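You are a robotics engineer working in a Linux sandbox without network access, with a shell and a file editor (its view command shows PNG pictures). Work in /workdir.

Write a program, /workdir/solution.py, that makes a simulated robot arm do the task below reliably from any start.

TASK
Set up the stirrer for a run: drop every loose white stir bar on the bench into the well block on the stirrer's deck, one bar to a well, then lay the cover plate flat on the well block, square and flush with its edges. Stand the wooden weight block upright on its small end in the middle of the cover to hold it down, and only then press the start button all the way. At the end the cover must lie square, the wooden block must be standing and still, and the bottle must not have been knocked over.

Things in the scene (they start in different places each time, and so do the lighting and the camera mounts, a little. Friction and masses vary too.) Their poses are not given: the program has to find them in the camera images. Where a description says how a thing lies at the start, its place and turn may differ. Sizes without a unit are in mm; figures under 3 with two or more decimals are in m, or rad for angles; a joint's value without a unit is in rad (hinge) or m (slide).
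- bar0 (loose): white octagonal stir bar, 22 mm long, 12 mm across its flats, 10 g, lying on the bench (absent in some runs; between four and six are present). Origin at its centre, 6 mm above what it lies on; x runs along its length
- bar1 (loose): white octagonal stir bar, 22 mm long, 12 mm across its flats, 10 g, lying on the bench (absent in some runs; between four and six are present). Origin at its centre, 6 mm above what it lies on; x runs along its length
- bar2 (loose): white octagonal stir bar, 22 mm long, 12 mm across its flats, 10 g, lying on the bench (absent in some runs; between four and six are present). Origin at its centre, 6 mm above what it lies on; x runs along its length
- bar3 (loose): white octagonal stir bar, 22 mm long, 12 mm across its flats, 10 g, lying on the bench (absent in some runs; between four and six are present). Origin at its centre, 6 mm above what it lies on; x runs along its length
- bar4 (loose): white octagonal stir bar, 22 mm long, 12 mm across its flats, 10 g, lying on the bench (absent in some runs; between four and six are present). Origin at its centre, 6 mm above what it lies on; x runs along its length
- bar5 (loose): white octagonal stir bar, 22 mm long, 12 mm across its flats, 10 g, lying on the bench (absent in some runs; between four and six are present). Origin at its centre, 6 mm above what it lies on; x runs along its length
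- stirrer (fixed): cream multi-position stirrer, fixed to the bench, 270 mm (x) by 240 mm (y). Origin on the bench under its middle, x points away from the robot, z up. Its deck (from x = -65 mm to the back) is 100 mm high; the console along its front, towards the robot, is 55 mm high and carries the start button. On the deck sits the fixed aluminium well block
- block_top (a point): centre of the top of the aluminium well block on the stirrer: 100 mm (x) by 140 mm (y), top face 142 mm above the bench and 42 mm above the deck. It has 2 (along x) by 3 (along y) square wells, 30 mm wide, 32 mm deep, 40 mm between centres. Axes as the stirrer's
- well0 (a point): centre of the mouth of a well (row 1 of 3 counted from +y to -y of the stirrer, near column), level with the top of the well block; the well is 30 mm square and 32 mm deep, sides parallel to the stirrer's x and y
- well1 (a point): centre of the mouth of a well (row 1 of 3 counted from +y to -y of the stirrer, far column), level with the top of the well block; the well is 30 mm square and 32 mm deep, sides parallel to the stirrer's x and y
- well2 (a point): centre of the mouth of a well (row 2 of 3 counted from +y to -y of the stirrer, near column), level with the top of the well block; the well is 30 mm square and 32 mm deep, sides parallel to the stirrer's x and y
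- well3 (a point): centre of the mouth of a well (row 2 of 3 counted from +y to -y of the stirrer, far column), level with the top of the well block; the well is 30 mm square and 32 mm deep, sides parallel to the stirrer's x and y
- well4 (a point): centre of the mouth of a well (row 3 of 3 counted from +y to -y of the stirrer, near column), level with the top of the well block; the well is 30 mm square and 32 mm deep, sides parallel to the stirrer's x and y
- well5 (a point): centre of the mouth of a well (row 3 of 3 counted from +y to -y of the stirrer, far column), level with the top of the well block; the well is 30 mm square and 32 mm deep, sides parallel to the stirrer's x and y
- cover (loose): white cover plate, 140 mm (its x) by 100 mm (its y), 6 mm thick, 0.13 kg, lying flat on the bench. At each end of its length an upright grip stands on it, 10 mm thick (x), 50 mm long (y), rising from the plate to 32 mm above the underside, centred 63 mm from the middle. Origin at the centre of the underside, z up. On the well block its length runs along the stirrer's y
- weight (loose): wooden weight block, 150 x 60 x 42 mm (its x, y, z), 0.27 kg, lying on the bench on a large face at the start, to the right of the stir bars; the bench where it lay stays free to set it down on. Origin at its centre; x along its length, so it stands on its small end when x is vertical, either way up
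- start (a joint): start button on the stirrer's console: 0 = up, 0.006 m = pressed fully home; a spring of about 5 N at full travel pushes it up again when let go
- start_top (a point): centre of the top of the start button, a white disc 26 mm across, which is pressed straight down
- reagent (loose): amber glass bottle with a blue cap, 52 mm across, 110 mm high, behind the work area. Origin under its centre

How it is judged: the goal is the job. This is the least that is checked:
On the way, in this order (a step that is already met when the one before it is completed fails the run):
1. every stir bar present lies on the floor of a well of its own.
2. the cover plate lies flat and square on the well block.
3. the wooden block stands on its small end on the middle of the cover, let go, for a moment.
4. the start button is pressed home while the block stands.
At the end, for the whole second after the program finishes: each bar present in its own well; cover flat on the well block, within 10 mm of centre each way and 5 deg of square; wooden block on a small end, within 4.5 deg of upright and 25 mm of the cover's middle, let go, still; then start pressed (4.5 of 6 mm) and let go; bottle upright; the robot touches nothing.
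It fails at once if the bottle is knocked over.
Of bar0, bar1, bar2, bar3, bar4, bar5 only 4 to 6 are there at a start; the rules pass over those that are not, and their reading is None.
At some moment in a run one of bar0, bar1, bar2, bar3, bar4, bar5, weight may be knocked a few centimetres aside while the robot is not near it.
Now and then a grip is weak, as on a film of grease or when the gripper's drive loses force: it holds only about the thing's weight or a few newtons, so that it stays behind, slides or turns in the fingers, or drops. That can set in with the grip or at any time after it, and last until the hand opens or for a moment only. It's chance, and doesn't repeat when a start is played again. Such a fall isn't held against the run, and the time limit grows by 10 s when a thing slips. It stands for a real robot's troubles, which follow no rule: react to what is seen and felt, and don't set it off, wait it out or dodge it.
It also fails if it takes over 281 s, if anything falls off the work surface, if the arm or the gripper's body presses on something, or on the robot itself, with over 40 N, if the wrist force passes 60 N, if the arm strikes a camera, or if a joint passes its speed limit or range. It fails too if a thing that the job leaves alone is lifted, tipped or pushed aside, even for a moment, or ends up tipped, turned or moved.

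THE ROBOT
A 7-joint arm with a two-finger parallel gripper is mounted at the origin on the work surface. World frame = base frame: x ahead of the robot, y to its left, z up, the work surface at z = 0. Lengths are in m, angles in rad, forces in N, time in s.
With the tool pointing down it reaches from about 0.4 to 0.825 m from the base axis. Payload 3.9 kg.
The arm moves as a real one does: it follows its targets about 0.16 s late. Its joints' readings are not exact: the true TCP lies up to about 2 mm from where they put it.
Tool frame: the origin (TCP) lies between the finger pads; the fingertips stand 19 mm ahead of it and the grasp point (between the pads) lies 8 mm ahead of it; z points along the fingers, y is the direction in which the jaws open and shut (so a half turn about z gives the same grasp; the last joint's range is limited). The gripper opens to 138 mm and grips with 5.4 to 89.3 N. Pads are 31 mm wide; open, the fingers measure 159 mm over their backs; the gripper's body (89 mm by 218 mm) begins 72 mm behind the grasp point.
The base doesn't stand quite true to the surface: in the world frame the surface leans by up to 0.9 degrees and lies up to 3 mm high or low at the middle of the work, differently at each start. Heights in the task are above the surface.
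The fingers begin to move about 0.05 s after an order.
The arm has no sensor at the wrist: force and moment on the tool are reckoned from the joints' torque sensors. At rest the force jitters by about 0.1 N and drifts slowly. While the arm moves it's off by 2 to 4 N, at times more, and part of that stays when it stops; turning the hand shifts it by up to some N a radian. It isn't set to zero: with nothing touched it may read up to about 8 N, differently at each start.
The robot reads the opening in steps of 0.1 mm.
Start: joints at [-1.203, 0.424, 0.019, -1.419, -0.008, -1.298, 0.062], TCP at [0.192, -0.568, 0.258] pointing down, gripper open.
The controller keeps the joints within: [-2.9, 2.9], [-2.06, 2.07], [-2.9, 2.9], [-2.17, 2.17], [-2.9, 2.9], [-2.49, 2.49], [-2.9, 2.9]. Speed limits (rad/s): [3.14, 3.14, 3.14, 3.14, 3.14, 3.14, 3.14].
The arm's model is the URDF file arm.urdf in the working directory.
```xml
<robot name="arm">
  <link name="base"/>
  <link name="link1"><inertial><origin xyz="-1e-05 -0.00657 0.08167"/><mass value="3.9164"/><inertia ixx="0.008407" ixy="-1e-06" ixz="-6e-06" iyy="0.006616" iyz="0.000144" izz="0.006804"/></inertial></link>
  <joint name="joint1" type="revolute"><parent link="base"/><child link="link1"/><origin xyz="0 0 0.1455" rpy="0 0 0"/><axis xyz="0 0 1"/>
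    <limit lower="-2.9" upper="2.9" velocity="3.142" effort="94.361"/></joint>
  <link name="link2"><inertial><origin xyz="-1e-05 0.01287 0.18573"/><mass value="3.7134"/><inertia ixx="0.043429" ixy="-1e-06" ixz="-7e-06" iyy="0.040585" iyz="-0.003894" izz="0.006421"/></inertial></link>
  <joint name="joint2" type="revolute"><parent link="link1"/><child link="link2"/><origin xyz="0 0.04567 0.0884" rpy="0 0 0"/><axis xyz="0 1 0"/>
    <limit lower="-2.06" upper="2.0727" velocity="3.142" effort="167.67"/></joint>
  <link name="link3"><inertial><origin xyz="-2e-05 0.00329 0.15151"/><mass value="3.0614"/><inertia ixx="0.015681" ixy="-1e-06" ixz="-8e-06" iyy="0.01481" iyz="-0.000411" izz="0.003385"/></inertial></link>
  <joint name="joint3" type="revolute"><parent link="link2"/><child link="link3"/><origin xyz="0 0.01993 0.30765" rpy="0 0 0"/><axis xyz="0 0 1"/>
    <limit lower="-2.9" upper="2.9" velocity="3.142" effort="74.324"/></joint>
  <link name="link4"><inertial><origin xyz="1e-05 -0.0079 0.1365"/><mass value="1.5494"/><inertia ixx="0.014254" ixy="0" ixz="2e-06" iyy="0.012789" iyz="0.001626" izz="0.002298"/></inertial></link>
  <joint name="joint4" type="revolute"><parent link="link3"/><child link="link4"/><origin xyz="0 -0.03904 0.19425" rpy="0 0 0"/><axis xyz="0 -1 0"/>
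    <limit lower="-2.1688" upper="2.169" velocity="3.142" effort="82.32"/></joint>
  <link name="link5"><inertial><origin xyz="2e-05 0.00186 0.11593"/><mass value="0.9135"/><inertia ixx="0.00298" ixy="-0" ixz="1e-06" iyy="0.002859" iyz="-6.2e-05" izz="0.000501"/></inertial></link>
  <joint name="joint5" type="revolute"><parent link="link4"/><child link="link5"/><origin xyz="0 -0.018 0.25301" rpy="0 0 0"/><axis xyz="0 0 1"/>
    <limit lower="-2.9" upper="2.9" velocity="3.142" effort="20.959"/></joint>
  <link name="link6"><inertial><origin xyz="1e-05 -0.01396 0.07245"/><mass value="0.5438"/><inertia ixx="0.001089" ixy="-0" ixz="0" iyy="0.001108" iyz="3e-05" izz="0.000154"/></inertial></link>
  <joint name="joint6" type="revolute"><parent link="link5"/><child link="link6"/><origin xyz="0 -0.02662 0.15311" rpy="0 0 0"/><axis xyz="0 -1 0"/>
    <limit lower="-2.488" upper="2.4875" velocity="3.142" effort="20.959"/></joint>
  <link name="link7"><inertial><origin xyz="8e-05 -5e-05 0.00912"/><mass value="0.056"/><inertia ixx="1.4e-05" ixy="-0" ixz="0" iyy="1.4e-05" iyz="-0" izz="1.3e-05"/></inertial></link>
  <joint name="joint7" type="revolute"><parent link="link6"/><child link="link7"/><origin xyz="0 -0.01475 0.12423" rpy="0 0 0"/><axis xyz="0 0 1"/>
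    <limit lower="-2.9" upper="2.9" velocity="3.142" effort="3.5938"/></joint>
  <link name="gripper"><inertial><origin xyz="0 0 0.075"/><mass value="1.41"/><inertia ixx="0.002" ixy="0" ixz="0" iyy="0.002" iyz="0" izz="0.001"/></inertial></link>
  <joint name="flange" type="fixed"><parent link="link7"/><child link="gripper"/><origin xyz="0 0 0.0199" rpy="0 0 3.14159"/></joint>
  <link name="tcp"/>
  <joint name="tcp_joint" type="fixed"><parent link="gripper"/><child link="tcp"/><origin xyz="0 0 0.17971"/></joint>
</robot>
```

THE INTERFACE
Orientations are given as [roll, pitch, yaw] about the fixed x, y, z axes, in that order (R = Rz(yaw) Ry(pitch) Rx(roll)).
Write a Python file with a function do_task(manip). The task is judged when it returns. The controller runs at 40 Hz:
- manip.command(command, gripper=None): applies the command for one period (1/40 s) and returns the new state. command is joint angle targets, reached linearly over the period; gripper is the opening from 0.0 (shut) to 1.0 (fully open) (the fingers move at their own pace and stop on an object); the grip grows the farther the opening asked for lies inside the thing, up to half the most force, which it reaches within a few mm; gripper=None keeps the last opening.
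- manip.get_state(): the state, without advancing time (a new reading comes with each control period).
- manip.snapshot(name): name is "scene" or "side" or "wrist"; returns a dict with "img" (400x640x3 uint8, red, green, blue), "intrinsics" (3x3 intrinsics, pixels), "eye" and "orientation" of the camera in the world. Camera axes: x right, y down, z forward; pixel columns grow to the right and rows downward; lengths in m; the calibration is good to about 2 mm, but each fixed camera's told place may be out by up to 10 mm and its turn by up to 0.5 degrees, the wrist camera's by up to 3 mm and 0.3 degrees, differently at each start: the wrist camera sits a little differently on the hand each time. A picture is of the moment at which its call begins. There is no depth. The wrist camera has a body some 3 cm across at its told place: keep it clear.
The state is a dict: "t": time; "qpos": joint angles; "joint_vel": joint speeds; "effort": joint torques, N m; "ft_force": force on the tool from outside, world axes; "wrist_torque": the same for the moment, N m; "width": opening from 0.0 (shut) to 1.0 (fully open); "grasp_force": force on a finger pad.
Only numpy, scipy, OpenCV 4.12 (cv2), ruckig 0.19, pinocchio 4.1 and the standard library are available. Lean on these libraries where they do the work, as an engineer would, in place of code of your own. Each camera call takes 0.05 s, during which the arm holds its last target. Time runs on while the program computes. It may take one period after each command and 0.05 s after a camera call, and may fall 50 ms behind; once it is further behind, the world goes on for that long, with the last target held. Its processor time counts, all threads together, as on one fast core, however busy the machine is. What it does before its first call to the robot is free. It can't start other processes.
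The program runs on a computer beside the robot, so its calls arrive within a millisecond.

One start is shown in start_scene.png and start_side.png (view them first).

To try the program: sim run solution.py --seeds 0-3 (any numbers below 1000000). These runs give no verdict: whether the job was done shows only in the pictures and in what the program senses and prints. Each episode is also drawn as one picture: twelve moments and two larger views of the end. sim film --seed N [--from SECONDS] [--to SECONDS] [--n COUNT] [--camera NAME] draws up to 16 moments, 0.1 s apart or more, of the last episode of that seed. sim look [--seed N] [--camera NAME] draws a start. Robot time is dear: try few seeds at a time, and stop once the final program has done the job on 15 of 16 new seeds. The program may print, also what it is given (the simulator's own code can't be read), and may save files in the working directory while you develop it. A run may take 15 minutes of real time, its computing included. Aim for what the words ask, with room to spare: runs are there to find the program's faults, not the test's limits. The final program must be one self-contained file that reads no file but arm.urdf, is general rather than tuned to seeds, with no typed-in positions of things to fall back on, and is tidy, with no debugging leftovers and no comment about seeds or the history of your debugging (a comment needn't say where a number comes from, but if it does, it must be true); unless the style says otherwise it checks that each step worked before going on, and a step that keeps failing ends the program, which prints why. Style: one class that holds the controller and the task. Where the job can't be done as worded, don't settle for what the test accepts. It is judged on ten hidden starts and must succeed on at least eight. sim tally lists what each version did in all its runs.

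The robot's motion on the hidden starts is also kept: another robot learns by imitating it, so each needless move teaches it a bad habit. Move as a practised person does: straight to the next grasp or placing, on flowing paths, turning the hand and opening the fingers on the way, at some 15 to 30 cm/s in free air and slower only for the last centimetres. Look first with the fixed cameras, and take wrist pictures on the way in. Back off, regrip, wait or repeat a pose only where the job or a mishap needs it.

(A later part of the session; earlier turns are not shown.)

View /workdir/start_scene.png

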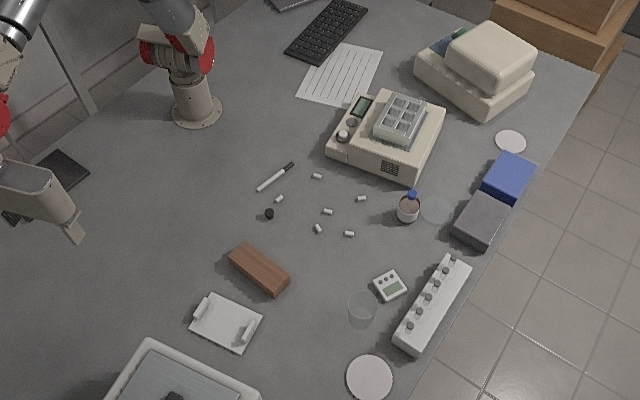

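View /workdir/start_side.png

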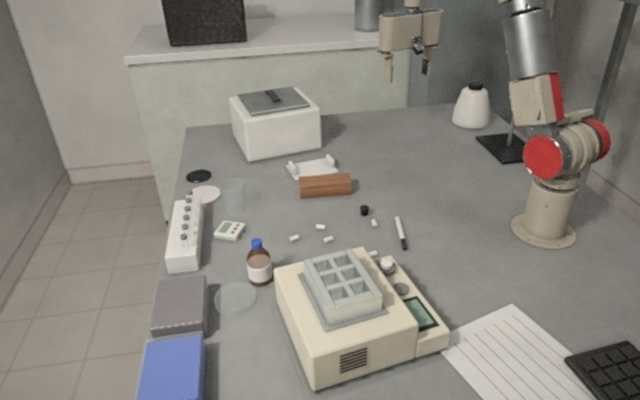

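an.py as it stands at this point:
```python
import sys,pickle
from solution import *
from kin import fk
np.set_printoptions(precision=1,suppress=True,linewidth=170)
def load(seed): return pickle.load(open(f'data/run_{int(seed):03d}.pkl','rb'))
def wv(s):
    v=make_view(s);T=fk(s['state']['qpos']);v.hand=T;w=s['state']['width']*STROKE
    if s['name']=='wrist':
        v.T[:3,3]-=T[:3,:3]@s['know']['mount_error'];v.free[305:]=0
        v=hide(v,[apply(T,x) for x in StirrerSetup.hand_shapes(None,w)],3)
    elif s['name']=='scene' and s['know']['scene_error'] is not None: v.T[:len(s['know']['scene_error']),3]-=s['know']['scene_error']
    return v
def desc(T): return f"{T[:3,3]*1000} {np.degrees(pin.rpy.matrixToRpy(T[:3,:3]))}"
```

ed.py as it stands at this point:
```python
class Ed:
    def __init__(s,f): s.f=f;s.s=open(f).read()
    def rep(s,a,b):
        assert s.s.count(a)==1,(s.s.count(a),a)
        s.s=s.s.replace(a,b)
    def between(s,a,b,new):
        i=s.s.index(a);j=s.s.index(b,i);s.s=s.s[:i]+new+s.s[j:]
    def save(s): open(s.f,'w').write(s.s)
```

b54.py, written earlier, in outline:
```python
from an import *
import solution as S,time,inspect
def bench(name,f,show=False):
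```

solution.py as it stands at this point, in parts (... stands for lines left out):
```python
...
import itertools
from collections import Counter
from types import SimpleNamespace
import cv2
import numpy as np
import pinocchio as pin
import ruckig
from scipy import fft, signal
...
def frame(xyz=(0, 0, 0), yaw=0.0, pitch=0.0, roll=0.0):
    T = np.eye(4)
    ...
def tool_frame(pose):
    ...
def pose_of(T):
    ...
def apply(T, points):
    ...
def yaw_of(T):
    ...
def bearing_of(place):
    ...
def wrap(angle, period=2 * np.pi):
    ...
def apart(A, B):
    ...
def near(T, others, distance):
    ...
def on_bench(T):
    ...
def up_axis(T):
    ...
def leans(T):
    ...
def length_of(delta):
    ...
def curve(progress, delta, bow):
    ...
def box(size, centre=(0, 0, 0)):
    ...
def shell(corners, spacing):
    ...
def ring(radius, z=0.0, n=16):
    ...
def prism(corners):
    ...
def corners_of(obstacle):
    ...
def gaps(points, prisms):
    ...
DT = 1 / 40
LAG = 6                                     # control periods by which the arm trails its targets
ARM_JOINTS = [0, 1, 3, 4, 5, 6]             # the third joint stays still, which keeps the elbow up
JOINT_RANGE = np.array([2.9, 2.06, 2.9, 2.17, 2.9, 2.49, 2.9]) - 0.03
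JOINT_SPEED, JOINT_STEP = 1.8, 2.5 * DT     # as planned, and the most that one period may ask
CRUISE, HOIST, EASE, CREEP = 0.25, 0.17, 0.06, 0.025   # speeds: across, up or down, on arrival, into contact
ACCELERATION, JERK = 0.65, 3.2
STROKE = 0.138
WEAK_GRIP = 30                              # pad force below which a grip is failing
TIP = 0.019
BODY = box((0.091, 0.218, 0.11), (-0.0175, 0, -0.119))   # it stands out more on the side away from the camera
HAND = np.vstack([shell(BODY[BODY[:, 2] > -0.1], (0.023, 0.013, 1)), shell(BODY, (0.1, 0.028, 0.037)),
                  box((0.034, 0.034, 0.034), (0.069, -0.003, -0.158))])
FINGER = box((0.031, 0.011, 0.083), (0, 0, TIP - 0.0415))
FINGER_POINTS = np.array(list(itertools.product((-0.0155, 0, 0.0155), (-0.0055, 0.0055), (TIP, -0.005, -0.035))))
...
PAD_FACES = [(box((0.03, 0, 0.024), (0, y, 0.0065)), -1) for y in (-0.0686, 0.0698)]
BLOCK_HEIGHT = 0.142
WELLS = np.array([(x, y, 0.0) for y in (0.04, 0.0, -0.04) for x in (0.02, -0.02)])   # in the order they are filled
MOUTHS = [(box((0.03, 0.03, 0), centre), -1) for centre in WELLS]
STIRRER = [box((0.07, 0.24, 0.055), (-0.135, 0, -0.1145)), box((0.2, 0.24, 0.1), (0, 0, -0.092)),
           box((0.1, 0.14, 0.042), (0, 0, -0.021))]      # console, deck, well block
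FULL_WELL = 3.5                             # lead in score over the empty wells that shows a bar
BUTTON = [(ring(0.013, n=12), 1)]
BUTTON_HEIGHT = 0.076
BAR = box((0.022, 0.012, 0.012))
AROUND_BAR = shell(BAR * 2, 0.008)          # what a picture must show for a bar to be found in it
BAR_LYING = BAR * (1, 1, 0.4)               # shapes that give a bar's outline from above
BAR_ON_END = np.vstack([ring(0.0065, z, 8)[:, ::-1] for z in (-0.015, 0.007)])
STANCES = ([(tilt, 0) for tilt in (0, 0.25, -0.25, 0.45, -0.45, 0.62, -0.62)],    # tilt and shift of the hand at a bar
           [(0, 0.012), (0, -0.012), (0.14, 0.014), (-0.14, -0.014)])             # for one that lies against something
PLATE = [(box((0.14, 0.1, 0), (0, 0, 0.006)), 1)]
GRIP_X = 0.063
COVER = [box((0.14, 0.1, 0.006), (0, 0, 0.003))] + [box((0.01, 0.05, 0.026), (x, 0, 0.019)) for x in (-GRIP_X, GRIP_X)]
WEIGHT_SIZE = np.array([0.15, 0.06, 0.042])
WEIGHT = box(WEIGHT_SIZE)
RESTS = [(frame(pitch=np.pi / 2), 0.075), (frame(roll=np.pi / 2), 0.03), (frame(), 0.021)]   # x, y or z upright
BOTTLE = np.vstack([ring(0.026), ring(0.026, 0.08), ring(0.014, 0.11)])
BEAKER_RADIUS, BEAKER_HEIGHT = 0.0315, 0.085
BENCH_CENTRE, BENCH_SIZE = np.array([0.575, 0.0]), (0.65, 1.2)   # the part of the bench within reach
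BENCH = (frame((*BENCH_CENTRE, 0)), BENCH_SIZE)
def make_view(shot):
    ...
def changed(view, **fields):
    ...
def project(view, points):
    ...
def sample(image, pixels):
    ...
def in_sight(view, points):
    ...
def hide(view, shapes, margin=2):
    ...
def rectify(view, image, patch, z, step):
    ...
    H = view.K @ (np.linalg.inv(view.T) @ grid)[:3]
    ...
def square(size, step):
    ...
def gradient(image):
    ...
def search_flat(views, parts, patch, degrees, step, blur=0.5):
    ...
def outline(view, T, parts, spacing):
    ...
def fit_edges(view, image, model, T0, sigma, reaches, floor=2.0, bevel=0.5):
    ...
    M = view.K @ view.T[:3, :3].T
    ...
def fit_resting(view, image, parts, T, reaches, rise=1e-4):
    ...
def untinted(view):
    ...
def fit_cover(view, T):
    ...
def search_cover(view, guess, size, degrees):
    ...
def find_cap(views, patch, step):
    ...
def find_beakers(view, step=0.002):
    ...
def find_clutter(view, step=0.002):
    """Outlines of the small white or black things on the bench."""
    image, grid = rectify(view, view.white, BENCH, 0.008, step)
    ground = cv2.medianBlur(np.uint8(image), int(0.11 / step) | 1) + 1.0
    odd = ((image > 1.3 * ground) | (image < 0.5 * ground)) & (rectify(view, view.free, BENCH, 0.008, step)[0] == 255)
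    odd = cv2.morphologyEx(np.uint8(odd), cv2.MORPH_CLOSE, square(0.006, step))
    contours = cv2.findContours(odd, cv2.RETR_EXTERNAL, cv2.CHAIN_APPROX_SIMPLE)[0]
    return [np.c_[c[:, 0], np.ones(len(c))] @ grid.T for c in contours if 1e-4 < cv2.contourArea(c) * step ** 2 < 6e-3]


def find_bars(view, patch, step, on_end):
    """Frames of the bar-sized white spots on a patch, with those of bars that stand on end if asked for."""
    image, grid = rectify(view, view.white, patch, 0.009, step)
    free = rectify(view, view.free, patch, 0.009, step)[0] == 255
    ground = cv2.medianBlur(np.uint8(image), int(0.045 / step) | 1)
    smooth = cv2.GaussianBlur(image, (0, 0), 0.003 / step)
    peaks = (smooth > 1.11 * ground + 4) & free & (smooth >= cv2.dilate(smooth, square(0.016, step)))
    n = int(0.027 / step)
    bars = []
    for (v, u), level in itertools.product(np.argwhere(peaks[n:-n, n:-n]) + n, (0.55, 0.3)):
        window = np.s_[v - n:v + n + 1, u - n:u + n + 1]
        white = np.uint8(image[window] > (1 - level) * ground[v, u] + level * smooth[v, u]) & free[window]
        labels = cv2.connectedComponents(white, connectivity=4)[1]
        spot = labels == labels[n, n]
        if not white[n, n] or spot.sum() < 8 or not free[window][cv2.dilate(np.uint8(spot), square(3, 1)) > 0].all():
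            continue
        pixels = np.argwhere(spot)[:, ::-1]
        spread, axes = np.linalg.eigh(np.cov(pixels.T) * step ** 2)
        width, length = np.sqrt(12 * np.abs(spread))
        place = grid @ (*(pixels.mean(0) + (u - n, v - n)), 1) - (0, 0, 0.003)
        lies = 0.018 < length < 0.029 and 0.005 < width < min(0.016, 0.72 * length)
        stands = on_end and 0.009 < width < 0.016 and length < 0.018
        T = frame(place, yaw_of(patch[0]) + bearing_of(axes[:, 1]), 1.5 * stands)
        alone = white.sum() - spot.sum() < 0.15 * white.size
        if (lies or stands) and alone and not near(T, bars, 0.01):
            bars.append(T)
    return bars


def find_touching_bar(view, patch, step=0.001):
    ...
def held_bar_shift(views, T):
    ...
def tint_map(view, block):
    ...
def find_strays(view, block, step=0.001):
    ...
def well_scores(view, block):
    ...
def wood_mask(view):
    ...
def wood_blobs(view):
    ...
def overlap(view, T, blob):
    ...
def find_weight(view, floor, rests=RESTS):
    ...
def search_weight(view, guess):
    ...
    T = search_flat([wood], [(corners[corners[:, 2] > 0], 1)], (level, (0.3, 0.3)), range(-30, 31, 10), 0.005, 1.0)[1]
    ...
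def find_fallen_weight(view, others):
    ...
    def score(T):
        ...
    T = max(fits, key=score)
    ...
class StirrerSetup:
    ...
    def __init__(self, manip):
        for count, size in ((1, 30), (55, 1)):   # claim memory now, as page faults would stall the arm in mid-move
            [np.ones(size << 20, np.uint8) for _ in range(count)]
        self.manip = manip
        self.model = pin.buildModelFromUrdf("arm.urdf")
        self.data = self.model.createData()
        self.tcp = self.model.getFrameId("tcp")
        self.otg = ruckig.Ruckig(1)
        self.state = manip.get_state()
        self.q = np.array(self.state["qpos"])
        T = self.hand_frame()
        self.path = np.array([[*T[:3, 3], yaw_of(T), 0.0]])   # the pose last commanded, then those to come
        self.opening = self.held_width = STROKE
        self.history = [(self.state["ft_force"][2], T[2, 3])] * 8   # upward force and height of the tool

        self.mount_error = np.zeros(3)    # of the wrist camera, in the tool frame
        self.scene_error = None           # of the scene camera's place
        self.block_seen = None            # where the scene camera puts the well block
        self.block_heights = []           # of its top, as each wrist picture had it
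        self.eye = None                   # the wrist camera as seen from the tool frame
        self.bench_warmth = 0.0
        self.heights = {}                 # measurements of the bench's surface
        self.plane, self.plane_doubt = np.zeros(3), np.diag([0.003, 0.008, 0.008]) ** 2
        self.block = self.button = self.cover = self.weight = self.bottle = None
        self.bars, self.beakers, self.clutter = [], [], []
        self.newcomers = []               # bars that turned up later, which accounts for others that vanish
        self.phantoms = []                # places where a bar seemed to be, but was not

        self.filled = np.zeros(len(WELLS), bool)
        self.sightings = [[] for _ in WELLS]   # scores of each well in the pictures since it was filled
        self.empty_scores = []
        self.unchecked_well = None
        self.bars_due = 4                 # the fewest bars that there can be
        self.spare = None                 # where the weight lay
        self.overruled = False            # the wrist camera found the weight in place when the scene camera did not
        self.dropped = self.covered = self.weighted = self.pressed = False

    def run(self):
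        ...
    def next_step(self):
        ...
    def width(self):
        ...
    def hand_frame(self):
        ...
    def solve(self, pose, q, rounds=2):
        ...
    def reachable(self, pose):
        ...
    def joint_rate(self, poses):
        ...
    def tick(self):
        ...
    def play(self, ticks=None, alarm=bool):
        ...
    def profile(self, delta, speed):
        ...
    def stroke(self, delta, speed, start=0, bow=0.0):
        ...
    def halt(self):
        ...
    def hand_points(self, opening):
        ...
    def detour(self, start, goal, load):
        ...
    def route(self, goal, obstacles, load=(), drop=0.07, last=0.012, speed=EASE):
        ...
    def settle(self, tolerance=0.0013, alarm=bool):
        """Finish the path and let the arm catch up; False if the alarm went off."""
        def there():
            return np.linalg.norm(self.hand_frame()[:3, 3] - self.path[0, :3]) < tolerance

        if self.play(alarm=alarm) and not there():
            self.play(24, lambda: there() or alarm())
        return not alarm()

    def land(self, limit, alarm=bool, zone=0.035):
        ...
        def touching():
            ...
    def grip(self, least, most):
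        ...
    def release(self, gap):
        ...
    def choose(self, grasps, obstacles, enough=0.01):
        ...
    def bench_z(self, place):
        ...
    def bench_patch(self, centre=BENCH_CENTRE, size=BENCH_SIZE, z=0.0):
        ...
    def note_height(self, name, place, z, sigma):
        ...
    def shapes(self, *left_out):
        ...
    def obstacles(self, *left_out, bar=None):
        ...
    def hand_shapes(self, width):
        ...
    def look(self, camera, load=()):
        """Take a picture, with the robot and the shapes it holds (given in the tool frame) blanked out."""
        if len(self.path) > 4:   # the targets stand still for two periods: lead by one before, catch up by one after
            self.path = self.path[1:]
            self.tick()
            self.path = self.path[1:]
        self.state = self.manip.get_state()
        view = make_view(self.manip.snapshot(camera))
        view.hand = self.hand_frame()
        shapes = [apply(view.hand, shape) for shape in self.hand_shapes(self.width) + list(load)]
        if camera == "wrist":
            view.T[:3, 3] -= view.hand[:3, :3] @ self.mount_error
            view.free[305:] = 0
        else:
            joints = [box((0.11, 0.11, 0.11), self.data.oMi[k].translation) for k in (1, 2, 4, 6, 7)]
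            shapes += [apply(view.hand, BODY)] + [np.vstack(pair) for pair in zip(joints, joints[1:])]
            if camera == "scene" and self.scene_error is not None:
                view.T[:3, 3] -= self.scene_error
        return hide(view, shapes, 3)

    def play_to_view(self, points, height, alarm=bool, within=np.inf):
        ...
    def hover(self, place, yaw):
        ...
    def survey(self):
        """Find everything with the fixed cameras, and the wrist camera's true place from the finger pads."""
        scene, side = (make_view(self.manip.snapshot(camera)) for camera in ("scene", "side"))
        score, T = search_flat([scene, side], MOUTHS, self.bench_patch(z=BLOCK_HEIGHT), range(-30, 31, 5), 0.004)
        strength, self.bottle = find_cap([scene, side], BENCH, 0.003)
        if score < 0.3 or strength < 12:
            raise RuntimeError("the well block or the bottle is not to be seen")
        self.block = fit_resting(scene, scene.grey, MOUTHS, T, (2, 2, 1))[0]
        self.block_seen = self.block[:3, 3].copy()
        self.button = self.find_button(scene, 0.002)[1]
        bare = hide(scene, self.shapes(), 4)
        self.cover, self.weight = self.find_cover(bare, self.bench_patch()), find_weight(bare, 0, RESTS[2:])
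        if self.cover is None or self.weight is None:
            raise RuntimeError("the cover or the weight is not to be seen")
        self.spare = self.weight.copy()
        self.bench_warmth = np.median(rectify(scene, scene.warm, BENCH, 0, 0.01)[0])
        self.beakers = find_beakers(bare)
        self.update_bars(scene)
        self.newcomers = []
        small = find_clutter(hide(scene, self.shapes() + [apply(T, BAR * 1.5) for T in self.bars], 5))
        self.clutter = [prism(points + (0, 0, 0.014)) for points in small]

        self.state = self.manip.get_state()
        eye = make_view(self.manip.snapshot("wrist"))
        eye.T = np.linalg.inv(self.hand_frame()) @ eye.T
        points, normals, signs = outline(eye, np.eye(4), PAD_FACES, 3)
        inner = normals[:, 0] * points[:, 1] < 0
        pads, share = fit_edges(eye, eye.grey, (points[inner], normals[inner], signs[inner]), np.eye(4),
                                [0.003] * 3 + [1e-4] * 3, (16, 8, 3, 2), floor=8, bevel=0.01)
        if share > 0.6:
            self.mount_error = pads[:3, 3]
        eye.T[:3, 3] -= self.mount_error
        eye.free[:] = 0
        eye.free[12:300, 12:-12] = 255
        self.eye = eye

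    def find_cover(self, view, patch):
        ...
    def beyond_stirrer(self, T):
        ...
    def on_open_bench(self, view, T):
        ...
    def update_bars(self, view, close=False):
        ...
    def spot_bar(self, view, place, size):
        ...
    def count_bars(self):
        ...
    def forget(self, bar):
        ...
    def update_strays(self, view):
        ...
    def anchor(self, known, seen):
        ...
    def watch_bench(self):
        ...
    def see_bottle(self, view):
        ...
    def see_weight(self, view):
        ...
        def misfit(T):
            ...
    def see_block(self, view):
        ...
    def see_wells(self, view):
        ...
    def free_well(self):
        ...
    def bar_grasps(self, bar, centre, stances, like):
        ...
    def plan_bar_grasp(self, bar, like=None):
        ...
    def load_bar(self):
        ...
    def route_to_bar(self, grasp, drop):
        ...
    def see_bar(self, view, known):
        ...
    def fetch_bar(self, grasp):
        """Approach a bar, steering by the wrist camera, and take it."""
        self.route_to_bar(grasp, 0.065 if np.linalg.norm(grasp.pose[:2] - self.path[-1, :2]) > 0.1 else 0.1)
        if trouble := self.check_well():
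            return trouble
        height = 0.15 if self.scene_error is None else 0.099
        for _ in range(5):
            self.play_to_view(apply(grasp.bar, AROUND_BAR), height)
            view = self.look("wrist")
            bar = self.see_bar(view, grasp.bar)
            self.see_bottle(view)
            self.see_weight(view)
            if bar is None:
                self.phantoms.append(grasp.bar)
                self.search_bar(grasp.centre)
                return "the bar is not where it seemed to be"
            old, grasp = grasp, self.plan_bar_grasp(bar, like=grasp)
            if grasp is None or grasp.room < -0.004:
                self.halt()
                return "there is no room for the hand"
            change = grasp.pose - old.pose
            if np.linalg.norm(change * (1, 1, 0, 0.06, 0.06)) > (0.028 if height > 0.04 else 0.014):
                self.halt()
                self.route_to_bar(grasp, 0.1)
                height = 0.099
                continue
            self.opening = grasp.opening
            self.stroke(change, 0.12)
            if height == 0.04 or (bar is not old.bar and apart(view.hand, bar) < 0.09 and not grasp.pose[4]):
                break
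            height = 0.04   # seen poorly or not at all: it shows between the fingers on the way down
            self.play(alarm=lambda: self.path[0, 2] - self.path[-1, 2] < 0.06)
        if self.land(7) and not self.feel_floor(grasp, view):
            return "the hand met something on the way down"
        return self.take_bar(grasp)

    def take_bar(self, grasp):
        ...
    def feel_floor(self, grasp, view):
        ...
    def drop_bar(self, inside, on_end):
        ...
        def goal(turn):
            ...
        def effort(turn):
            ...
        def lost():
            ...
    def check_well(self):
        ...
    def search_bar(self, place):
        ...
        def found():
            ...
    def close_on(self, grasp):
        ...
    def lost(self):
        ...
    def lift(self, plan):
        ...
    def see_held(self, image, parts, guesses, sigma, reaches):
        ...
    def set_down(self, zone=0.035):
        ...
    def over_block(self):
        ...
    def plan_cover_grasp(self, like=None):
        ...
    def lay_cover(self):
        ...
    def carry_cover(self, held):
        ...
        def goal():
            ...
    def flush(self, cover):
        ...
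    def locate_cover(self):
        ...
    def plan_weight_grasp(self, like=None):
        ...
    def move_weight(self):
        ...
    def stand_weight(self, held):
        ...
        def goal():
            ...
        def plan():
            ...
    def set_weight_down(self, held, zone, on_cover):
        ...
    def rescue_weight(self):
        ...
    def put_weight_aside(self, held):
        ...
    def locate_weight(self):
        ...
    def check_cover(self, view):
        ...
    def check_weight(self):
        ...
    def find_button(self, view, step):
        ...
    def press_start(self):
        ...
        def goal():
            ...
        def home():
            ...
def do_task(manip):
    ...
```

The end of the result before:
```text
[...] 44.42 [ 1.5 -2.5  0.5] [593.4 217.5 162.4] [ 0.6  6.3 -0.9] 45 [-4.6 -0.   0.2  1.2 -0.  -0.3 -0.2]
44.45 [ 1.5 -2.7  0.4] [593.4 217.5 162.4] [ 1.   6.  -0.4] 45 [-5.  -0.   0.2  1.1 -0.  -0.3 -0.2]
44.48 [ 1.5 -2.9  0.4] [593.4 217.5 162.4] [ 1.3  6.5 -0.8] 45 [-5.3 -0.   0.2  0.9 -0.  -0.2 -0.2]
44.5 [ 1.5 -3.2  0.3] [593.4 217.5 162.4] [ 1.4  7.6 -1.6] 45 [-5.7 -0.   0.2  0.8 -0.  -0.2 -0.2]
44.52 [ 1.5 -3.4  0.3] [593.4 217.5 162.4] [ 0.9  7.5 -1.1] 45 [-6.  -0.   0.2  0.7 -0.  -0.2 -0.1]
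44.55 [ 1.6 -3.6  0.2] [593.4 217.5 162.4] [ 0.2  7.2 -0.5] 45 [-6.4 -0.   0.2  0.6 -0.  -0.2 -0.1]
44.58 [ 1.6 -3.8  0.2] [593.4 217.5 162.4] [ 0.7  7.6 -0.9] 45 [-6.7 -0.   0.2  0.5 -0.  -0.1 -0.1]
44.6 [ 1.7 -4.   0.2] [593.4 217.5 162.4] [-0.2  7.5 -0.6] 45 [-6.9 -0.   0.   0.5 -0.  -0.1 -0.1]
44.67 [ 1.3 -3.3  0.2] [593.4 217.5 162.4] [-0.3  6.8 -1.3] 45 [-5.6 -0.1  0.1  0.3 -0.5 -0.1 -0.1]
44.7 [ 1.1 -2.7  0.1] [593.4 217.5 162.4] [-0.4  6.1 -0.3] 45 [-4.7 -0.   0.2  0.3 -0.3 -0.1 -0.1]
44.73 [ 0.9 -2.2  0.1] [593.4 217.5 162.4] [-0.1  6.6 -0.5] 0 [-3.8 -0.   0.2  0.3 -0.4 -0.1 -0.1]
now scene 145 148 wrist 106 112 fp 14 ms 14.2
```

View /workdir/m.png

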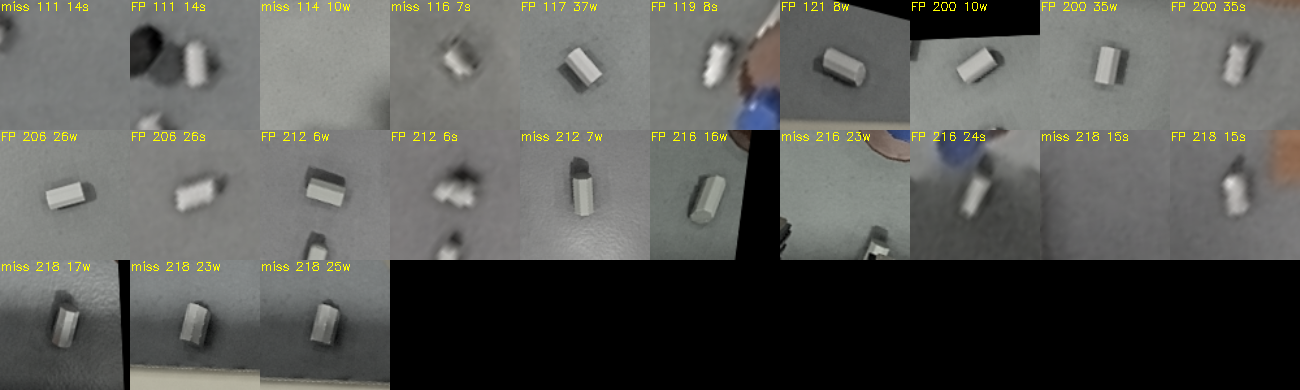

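```bash
cd /workdir && export OPENBLAS_NUM_THREADS=1; cat > b55.py <<'E'
from an import *
np.set_printoptions(precision=1,linewidth=200)
E=[]
for seed in list(range(100,125))+[200,206,212,215,216,218]:
    try: c=load(seed)['cmd']
    except Exception: continue
    Q=np.array([x[0] for x in c]);A=np.array([x[2]['qpos'] for x in c]);t=np.array([x[2]['t'] for x in c])
    still=np.r_[False,np.abs(np.diff(Q,axis=0)).max(1)<1e-6];i=0
    while i<len(Q):
        j=i
        while j<len(Q) and still[j]: j+=1
        if j-i>=6:
            e=np.array([np.linalg.norm(fk(A[k])[:2,3]-fk(Q[k])[:2,3])*1000 for k in range(i,j)])
            g=np.array([x[1] for x in c[i-1:j]]);op=np.flatnonzero(np.diff(g)>.05)
            if len(op) and c[i][2]['width']*138<24 and c[i][2]['width']*138>10.6: E.append((seed,t[i],op[0],e[op[0]],e[min(op[0]+4,len(e)-1)]))
            if j-i>17 and e[-1]>1 and c[j-1][2]['grasp_force']<60: print(seed,round(t[i],1),e[::2],np.abs(np.diff(Q[i:j],axis=0)).max(1)[[0,5,-1]].tolist())
        i=j+1
E=np.array(E);print(len(E),'ticks to release',np.percentile(E[:,2],[10,50,90,100]),'err',np.sort(E[:,3])[-8:],'4 later',np.sort(E[:,4])[-8:])
r=load(216);c=r['cmd']
for q,g,st,p in c:
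    if 43.3<st['t']<44.75: print(round(st['t'],3),round(q[0]*1000,2),round(st['qpos'][0]*1000,2),round(st['joint_vel'][0]*1000,1),end=' | ')
E
python b55.py
```

```text
102 23.1 [0.4 1.4 3.3 5.2 4.3 2.9 2.  1.4 1.3 1.4 1.5 1.9 2.4 2.9 2.2 1.6] [1.1102230246251565e-16, 1.3877787807814457e-17, 1.3877787807814457e-17]
103 14.2 [1.1 1.  1.4 1.9 2.5 3.  3.4 3.8 4.2 4.5 4.7 4.8 4.9 3.9 2.7] [3.3306690738754696e-16, 2.220446049250313e-16, 4.440892098500626e-16]
103 38.9 [2.7 2.3 2.  1.7 1.3 0.9 0.5 0.1 0.7 1.3] [1.1102230246251565e-16, 4.440892098500626e-16, 1.1102230246251565e-16]
106 25.4 [0.3 1.6 3.5 4.6 3.1 2.1 1.4 1.2 1.3 1.5 1.9] [4.440892098500626e-16, 1.1102230246251565e-16, 4.440892098500626e-16]
110 32.2 [1.5 1.1 1.2 1.6 2.1 2.7 3.3 3.8 4.4 5.  4.7 3.7 2.9 2.2 1.7] [4.440892098500626e-16, 2.220446049250313e-16, 2.220446049250313e-16]
111 13.8 [3.2 3.3 2.5 1.8 1.6 1.6 1.7 1.9 2.1 2.3 2.6 2.8 3.  3.2 3.5] [4.440892098500626e-16, 2.220446049250313e-16, 2.220446049250313e-16]
113 46.9 [3.8 3.6 3.2 2.6 1.9 1.2 0.6 0.  0.5 1.  1.4] [2.220446049250313e-16, 2.220446049250313e-16, 2.220446049250313e-16]
122 10.3 [6.  8.6 8.4 5.7 3.9 2.6 2.2 2.9 2.2 1.5 1.1 1.  1.1 1.3 1.6] [4.440892098500626e-16, 3.3306690738754696e-16, 2.220446049250313e-16]
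200 54.2 [2.4 3.1 3.7 4.2 4.4 3.3 2.1 1.1 0.2 0.8 1.5 2.4 2.7] [6.661338147750939e-16, 0.0, 0.0]
206 35.4 [2.4 2.4 2.4 2.1 1.9 1.6 1.3 0.8 0.3 0.2 0.6 1. ] [1.6653345369377348e-16, 3.8163916471489756e-17, 3.8163916471489756e-17]
216 44.0 [2.7 3.1 3.1 2.4 1.9 1.8 2.1 2.5 2.9 3.3 3.7 4.2 3.6 2.4 1.5] [5.551115123125783e-17, 1.1102230246251565e-16, 2.2551405187698492e-17]
144 ticks to release [ 8. 13. 20. 24.] err [1.3 1.3 1.4 1.4 2.9 3.  3.6 4.9] 4 later [1.  1.2 1.5 1.6 1.7 1.7 2.7 3.5]
43.325 378.06 356.11 237.6 | 43.35 380.18 361.83 223.5 | 43.375 381.91 367.4 220.0 | 43.4 383.28 372.75 207.6 | 43.425 384.3 377.9 204.9 | 43.45 385.03 382.53 152.6 | 43.475 385.52 385.82 116.0 | 43.5 385.82 388.16 63.5 | 43.525 385.97 389.33 36.1 | 43.55 386.02 389.94 13.2 | 43.575 386.02 390.09 6.1 | 43.6 386.02 390.28 8.7 | 43.625 386.02 390.35 -0.2 | 43.7 386.02 390.24 -4.1 | 43.725 386.08 390.13 -3.9 | 43.75 386.2 390.0 -6.1 | 43.775 386.35 389.85 -6.6 | 43.8 386.47 389.65 -7.3 | 43.825 386.52 389.42 -9.4 | 43.85 386.53 389.16 -11.0 | 43.875 386.53 388.88 -12.1 | 43.9 386.53 388.59 -11.9 | 43.925 386.53 388.31 -10.6 | 43.95 386.52 388.02 -10.1 | 43.975 386.52 387.73 -11.2 | 44.0 386.52 387.43 -11.4 | 44.025 386.52 387.13 -12.0 | 44.05 386.52 386.83 -12.5 | 44.075 386.52 386.5 -13.1 | 44.1 386.52 386.2 -14.0 | 44.125 386.52 385.87 -12.9 | 44.15 386.52 385.56 -13.1 | 44.175 386.52 385.24 -14.2 | 44.2 386.52 384.91 -13.2 | 44.225 386.52 384.59 -12.9 | 44.25 386.52 384.26 -14.3 | 44.275 386.52 383.93 -12.6 | 44.3 386.52 383.59 -13.7 | 44.325 386.52 383.25 -12.8 | 44.35 386.52 382.91 -13.3 | 44.375 386.52 382.57 -12.4 | 44.4 386.52 382.23 -13.8 | 44.425 386.52 381.89 -13.4 | 44.45 386.52 381.55 -14.8 | 44.475 386.52 381.2 -14.1 | 44.5 386.52 380.86 -14.0 | 44.525 386.52 380.51 -12.7 | 44.55 386.52 380.17 -14.6 | 44.575 386.52 379.81 -14.6 | 44.6 386.52 379.57 0.7 | 44.675 386.52 380.96 33.3 | 44.7 386.52 381.81 35.9 | 44.725 386.52 382.71 34.2 |
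```

```bash
cd /workdir && export OPENBLAS_NUM_THREADS=1; md5sum solution.py; python - <<'E'
from ed import Ed
e=Ed('tail.py')
e.rep('''        """Finish the path and let the arm catch up; False if the alarm went off."""''','''        """Finish the path and let the arm catch up, or return from an overshoot; False if the alarm went off."""''')
e.rep('self.play(24, lambda: there() or alarm())','self.play(70, lambda: there() or alarm())')
e.save()
E
cat head.py tail.py > solution.py
cat > b56.py <<'E'
from b54 import *
bench('now',find_bars)
for size in (.017,.021,.027):
  for ratio in (1.11,1.2):
    pre=f"""    free = rectify(view, view.free, patch, 0.009, step)[0] == 255
    image = 100 * image / (cv2.morphologyEx(cv2.blur(image, (3, 3)), cv2.MORPH_OPEN, square({size}, step)) + 1)
"""
    f=variant(("    free = rectify(view, view.free, patch, 0.009, step)[0] == 255\n",pre),("np.uint8(image)","np.uint8(np.minimum(image,255))"),("1.11 *",f"{ratio} *"))
    bench(f'flat {size} {ratio}',f,size==.021 and ratio==1.11)
f=variant(("(0.55, 0.3)","(0.55, 0.3, 0.75)"));bench('levels',f)
E
python b56.py
```

View /workdir/m.png

```text
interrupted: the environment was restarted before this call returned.
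```

```text
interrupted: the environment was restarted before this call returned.
```

Call bash:
```json
{"restart": true}
```

```bash
cd /workdir; md5sum solution.py; cat head.py tail.py | md5sum; grep -n "self.play(24\|self.play(70\|overshoot" solution.py tail.py; timeout 20 sim tally | tail -25; sed -n '/def spot_bar/,/def count_bars/p;/def check_well/,/def search_bar/p' tail.py
```

```text
04004707e1707a10dd01468125ccfbae  solution.py
04004707e1707a10dd01468125ccfbae  -
solution.py:763:        """Finish the path and let the arm catch up, or return from an overshoot; False if the alarm went off."""
solution.py:768:            self.play(70, lambda: there() or alarm())
tail.py:206:        """Finish the path and let the arm catch up, or return from an overshoot; False if the alarm went off."""
tail.py:211:            self.play(70, lambda: there() or alarm())
versions 1-27: 72 runs
version 28, dev_.py: 2 runs, on seeds 122,124; peak wrist force 33 N, highest fall 36 mm, largest shift of a thing to be left alone 0 mm
version 29, solution.py: 4 runs, on seeds 200-203; peak wrist force 18 N, highest fall 25 mm, largest shift of a thing to be left alone 0 mm
version 30, dev_.py: 1 runs, on seeds 200; peak wrist force 17 N, highest fall 24 mm, largest shift of a thing to be left alone 0 mm
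version 31, solution.py: 4 runs, on seeds 204-207; peak wrist force 26 N, highest fall 24 mm, largest shift of a thing to be left alone 0 mm
version 32, dev_stop.py: 1 runs, on seeds 206; peak wrist force 15 N, highest fall 24 mm, largest shift of a thing to be left alone 0 mm
version 33, dev_ig.py: 1 runs, on seeds 206; peak wrist force 14 N, highest fall 14 mm, largest shift of a thing to be left alone 0 mm
version 34, solution.py: 8 runs, on seeds 208-215; peak wrist force 23 N, highest fall 25 mm, largest shift of a thing to be left alone 0 mm
version 35, dev_.py: 2 runs, on seeds 212,215; peak wrist force 23 N, highest fall 24 mm, largest shift of a thing to be left alone 0 mm
version 36, dev_rel.py: 3 runs, on seeds 206,212,215; peak wrist force 21 N, highest fall 19 mm, largest shift of a thing to be left alone 0 mm
version 37, dev_.py: 1 runs, on seeds 215; peak wrist force 21 N, highest fall 15 mm, largest shift of a thing to be left alone 0 mm
version 38, solution.py: 4 runs, on seeds 216-219; peak wrist force 18 N, highest fall 24 mm, largest shift of a thing to be left alone 0 mm
version 39, dev_rel.py: 2 runs, on seeds 216,218; peak wrist force 11 N, highest fall 18 mm, largest shift of a thing to be left alone 0 mm
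The program as it stands hasn't run.
    def spot_bar(self, view, place, size):
        """Look closely around a place for a bar that is not yet known."""
        things = self.shapes() + [corners_of(p) for p in self.clutter] + [apply(T, BAR * 0.8) for T in self.bars]
        T = find_touching_bar(hide(view, things, 1), self.bench_patch(place[:2], (size, size)))
        return T if T is not None and self.on_open_bench(view, T) else None

    def count_bars(self):
    def check_well(self):
        """On the way from a well, see that the bar lies in it; the same picture shows what the bottle hid."""
        well, self.unchecked_well = self.unchecked_well, None
        if well is None:
            return None
        self.play_to_view(apply(self.block, WELLS[well] + shell(box((0.024, 0.024, 0)), 0.008)), 0.1, within=0.05)
        view = self.look("wrist")
        self.update_bars(view, close=True)
        self.tick()
        if self.see_wells(view)[well] < FULL_WELL:
            known = len(self.bars)
            self.update_strays(view)
            if len(self.bars) > known:
                self.halt()
                return "the bar missed its well"
        return None

    def search_bar(self, place):
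```

```bash
cd /workdir && export OPENBLAS_NUM_THREADS=1; cp solution.py solution_wait.py; cp tail.py tail_wait.py; python - <<'E'
from ed import Ed
e=Ed('tail.py')
e.rep('''    def count_bars(self):''','''    def see_behind_bottle(self, view):
        """Look closely at the patch that the bottle hides from the scene camera, where a bar may also lie in shade."""
        ray = self.bottle[:3, 3] + (0, 0, 0.075) - self.scene_eye
        place = self.scene_eye - ray * self.scene_eye[2] / ray[2]
        if in_sight(view, place + ring(0.03)) > 0.5:
            T = self.spot_bar(view, place, 0.12)
            if T is not None and not near(T, self.bars + self.phantoms, 0.025):
                self.bars.append(T)

    def count_bars(self):''')
e.rep('''            self.see_bottle(view)
''','''            self.see_bottle(view)
            self.see_behind_bottle(view)
''')
e.rep('''        self.block_seen = None ''','''        self.scene_eye = None             # the scene camera's told place
        self.block_seen = None ''')
e.rep('''        self.block_seen = self.block[:3, 3].copy()
''','''        self.scene_eye, self.block_seen = scene.T[:3, 3].copy(), self.block[:3, 3].copy()
''')
e.save()
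E
cat head.py tail.py > solution.py; awk 'length>120' solution.py; cat > b57.py <<'E'
from an import *
import time
for seed in sys.argv[1:]:
    try: r=load(seed)
    except Exception: continue
    v0=make_view(r['shots'][0]);n=0;tm=0
    for s in r['shots']:
        k=s['know']
        if s['who']!='fetch_bar' or k['scene_error'] is None: continue
        me=StirrerSetup.__new__(StirrerSetup);vars(me).update(block=k['block'],bottle=k['bottle'],cover=k['cover'],weight=k['weight'],bars=list(k['bars']),phantoms=[],clutter=[],dropped=False,plane=np.zeros(3),scene_eye=v0.T[:3,3],bench_warmth=np.median(rectify(v0,v0.warm,BENCH,0,.01)[0]))
        v=wv(s);t=time.process_time();me.see_behind_bottle(v);tm=max(tm,time.process_time()-t);n+=1
        if len(me.bars)>len(k['bars']): print(' new',seed,round(s['state']['t'],1),me.bars[-1][:2,3]*1000,'picked later at',[round(x['state']['t']) for x in r['shots'] if x['who']=='fetch_bar' and near(me.bars[-1],x['know']['bars'],.012)][:2])
    print(seed,n,round(tm*1000),end='; ')
E
timeout 50 python b57.py 218 216 215 212 206 200 124 123 122 121 120 119 117 116 115 114 113 112 111
```

```text
 new 218 16.8 [578.5  78.8] picked later at []
 new 218 23.0 [580.5  80.1] picked later at []
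 new 218 23.3 [580.6  80.2] picked later at []
 new 218 24.6 [580.3  80.1] picked later at []
 new 218 24.8 [580.3  80.3] picked later at []
218 8 31;  new 216 15.7 [635.6  28.2] picked later at [17, 17]
216 8 22; 215 6 22; 212 7 21; 206 4 17;  new 200 9.5 [618.9   4.3] picked later at [10, 16]
200 8 27; 124 5 21; 123 7 20; 122 6 32; 121 4 22; 120 5 21; 119 3 21; 117 6 17; 116 6 21; 115 5 13; 114 7 23; 113 7 20; 112 3 25; 111 6 25; 
```

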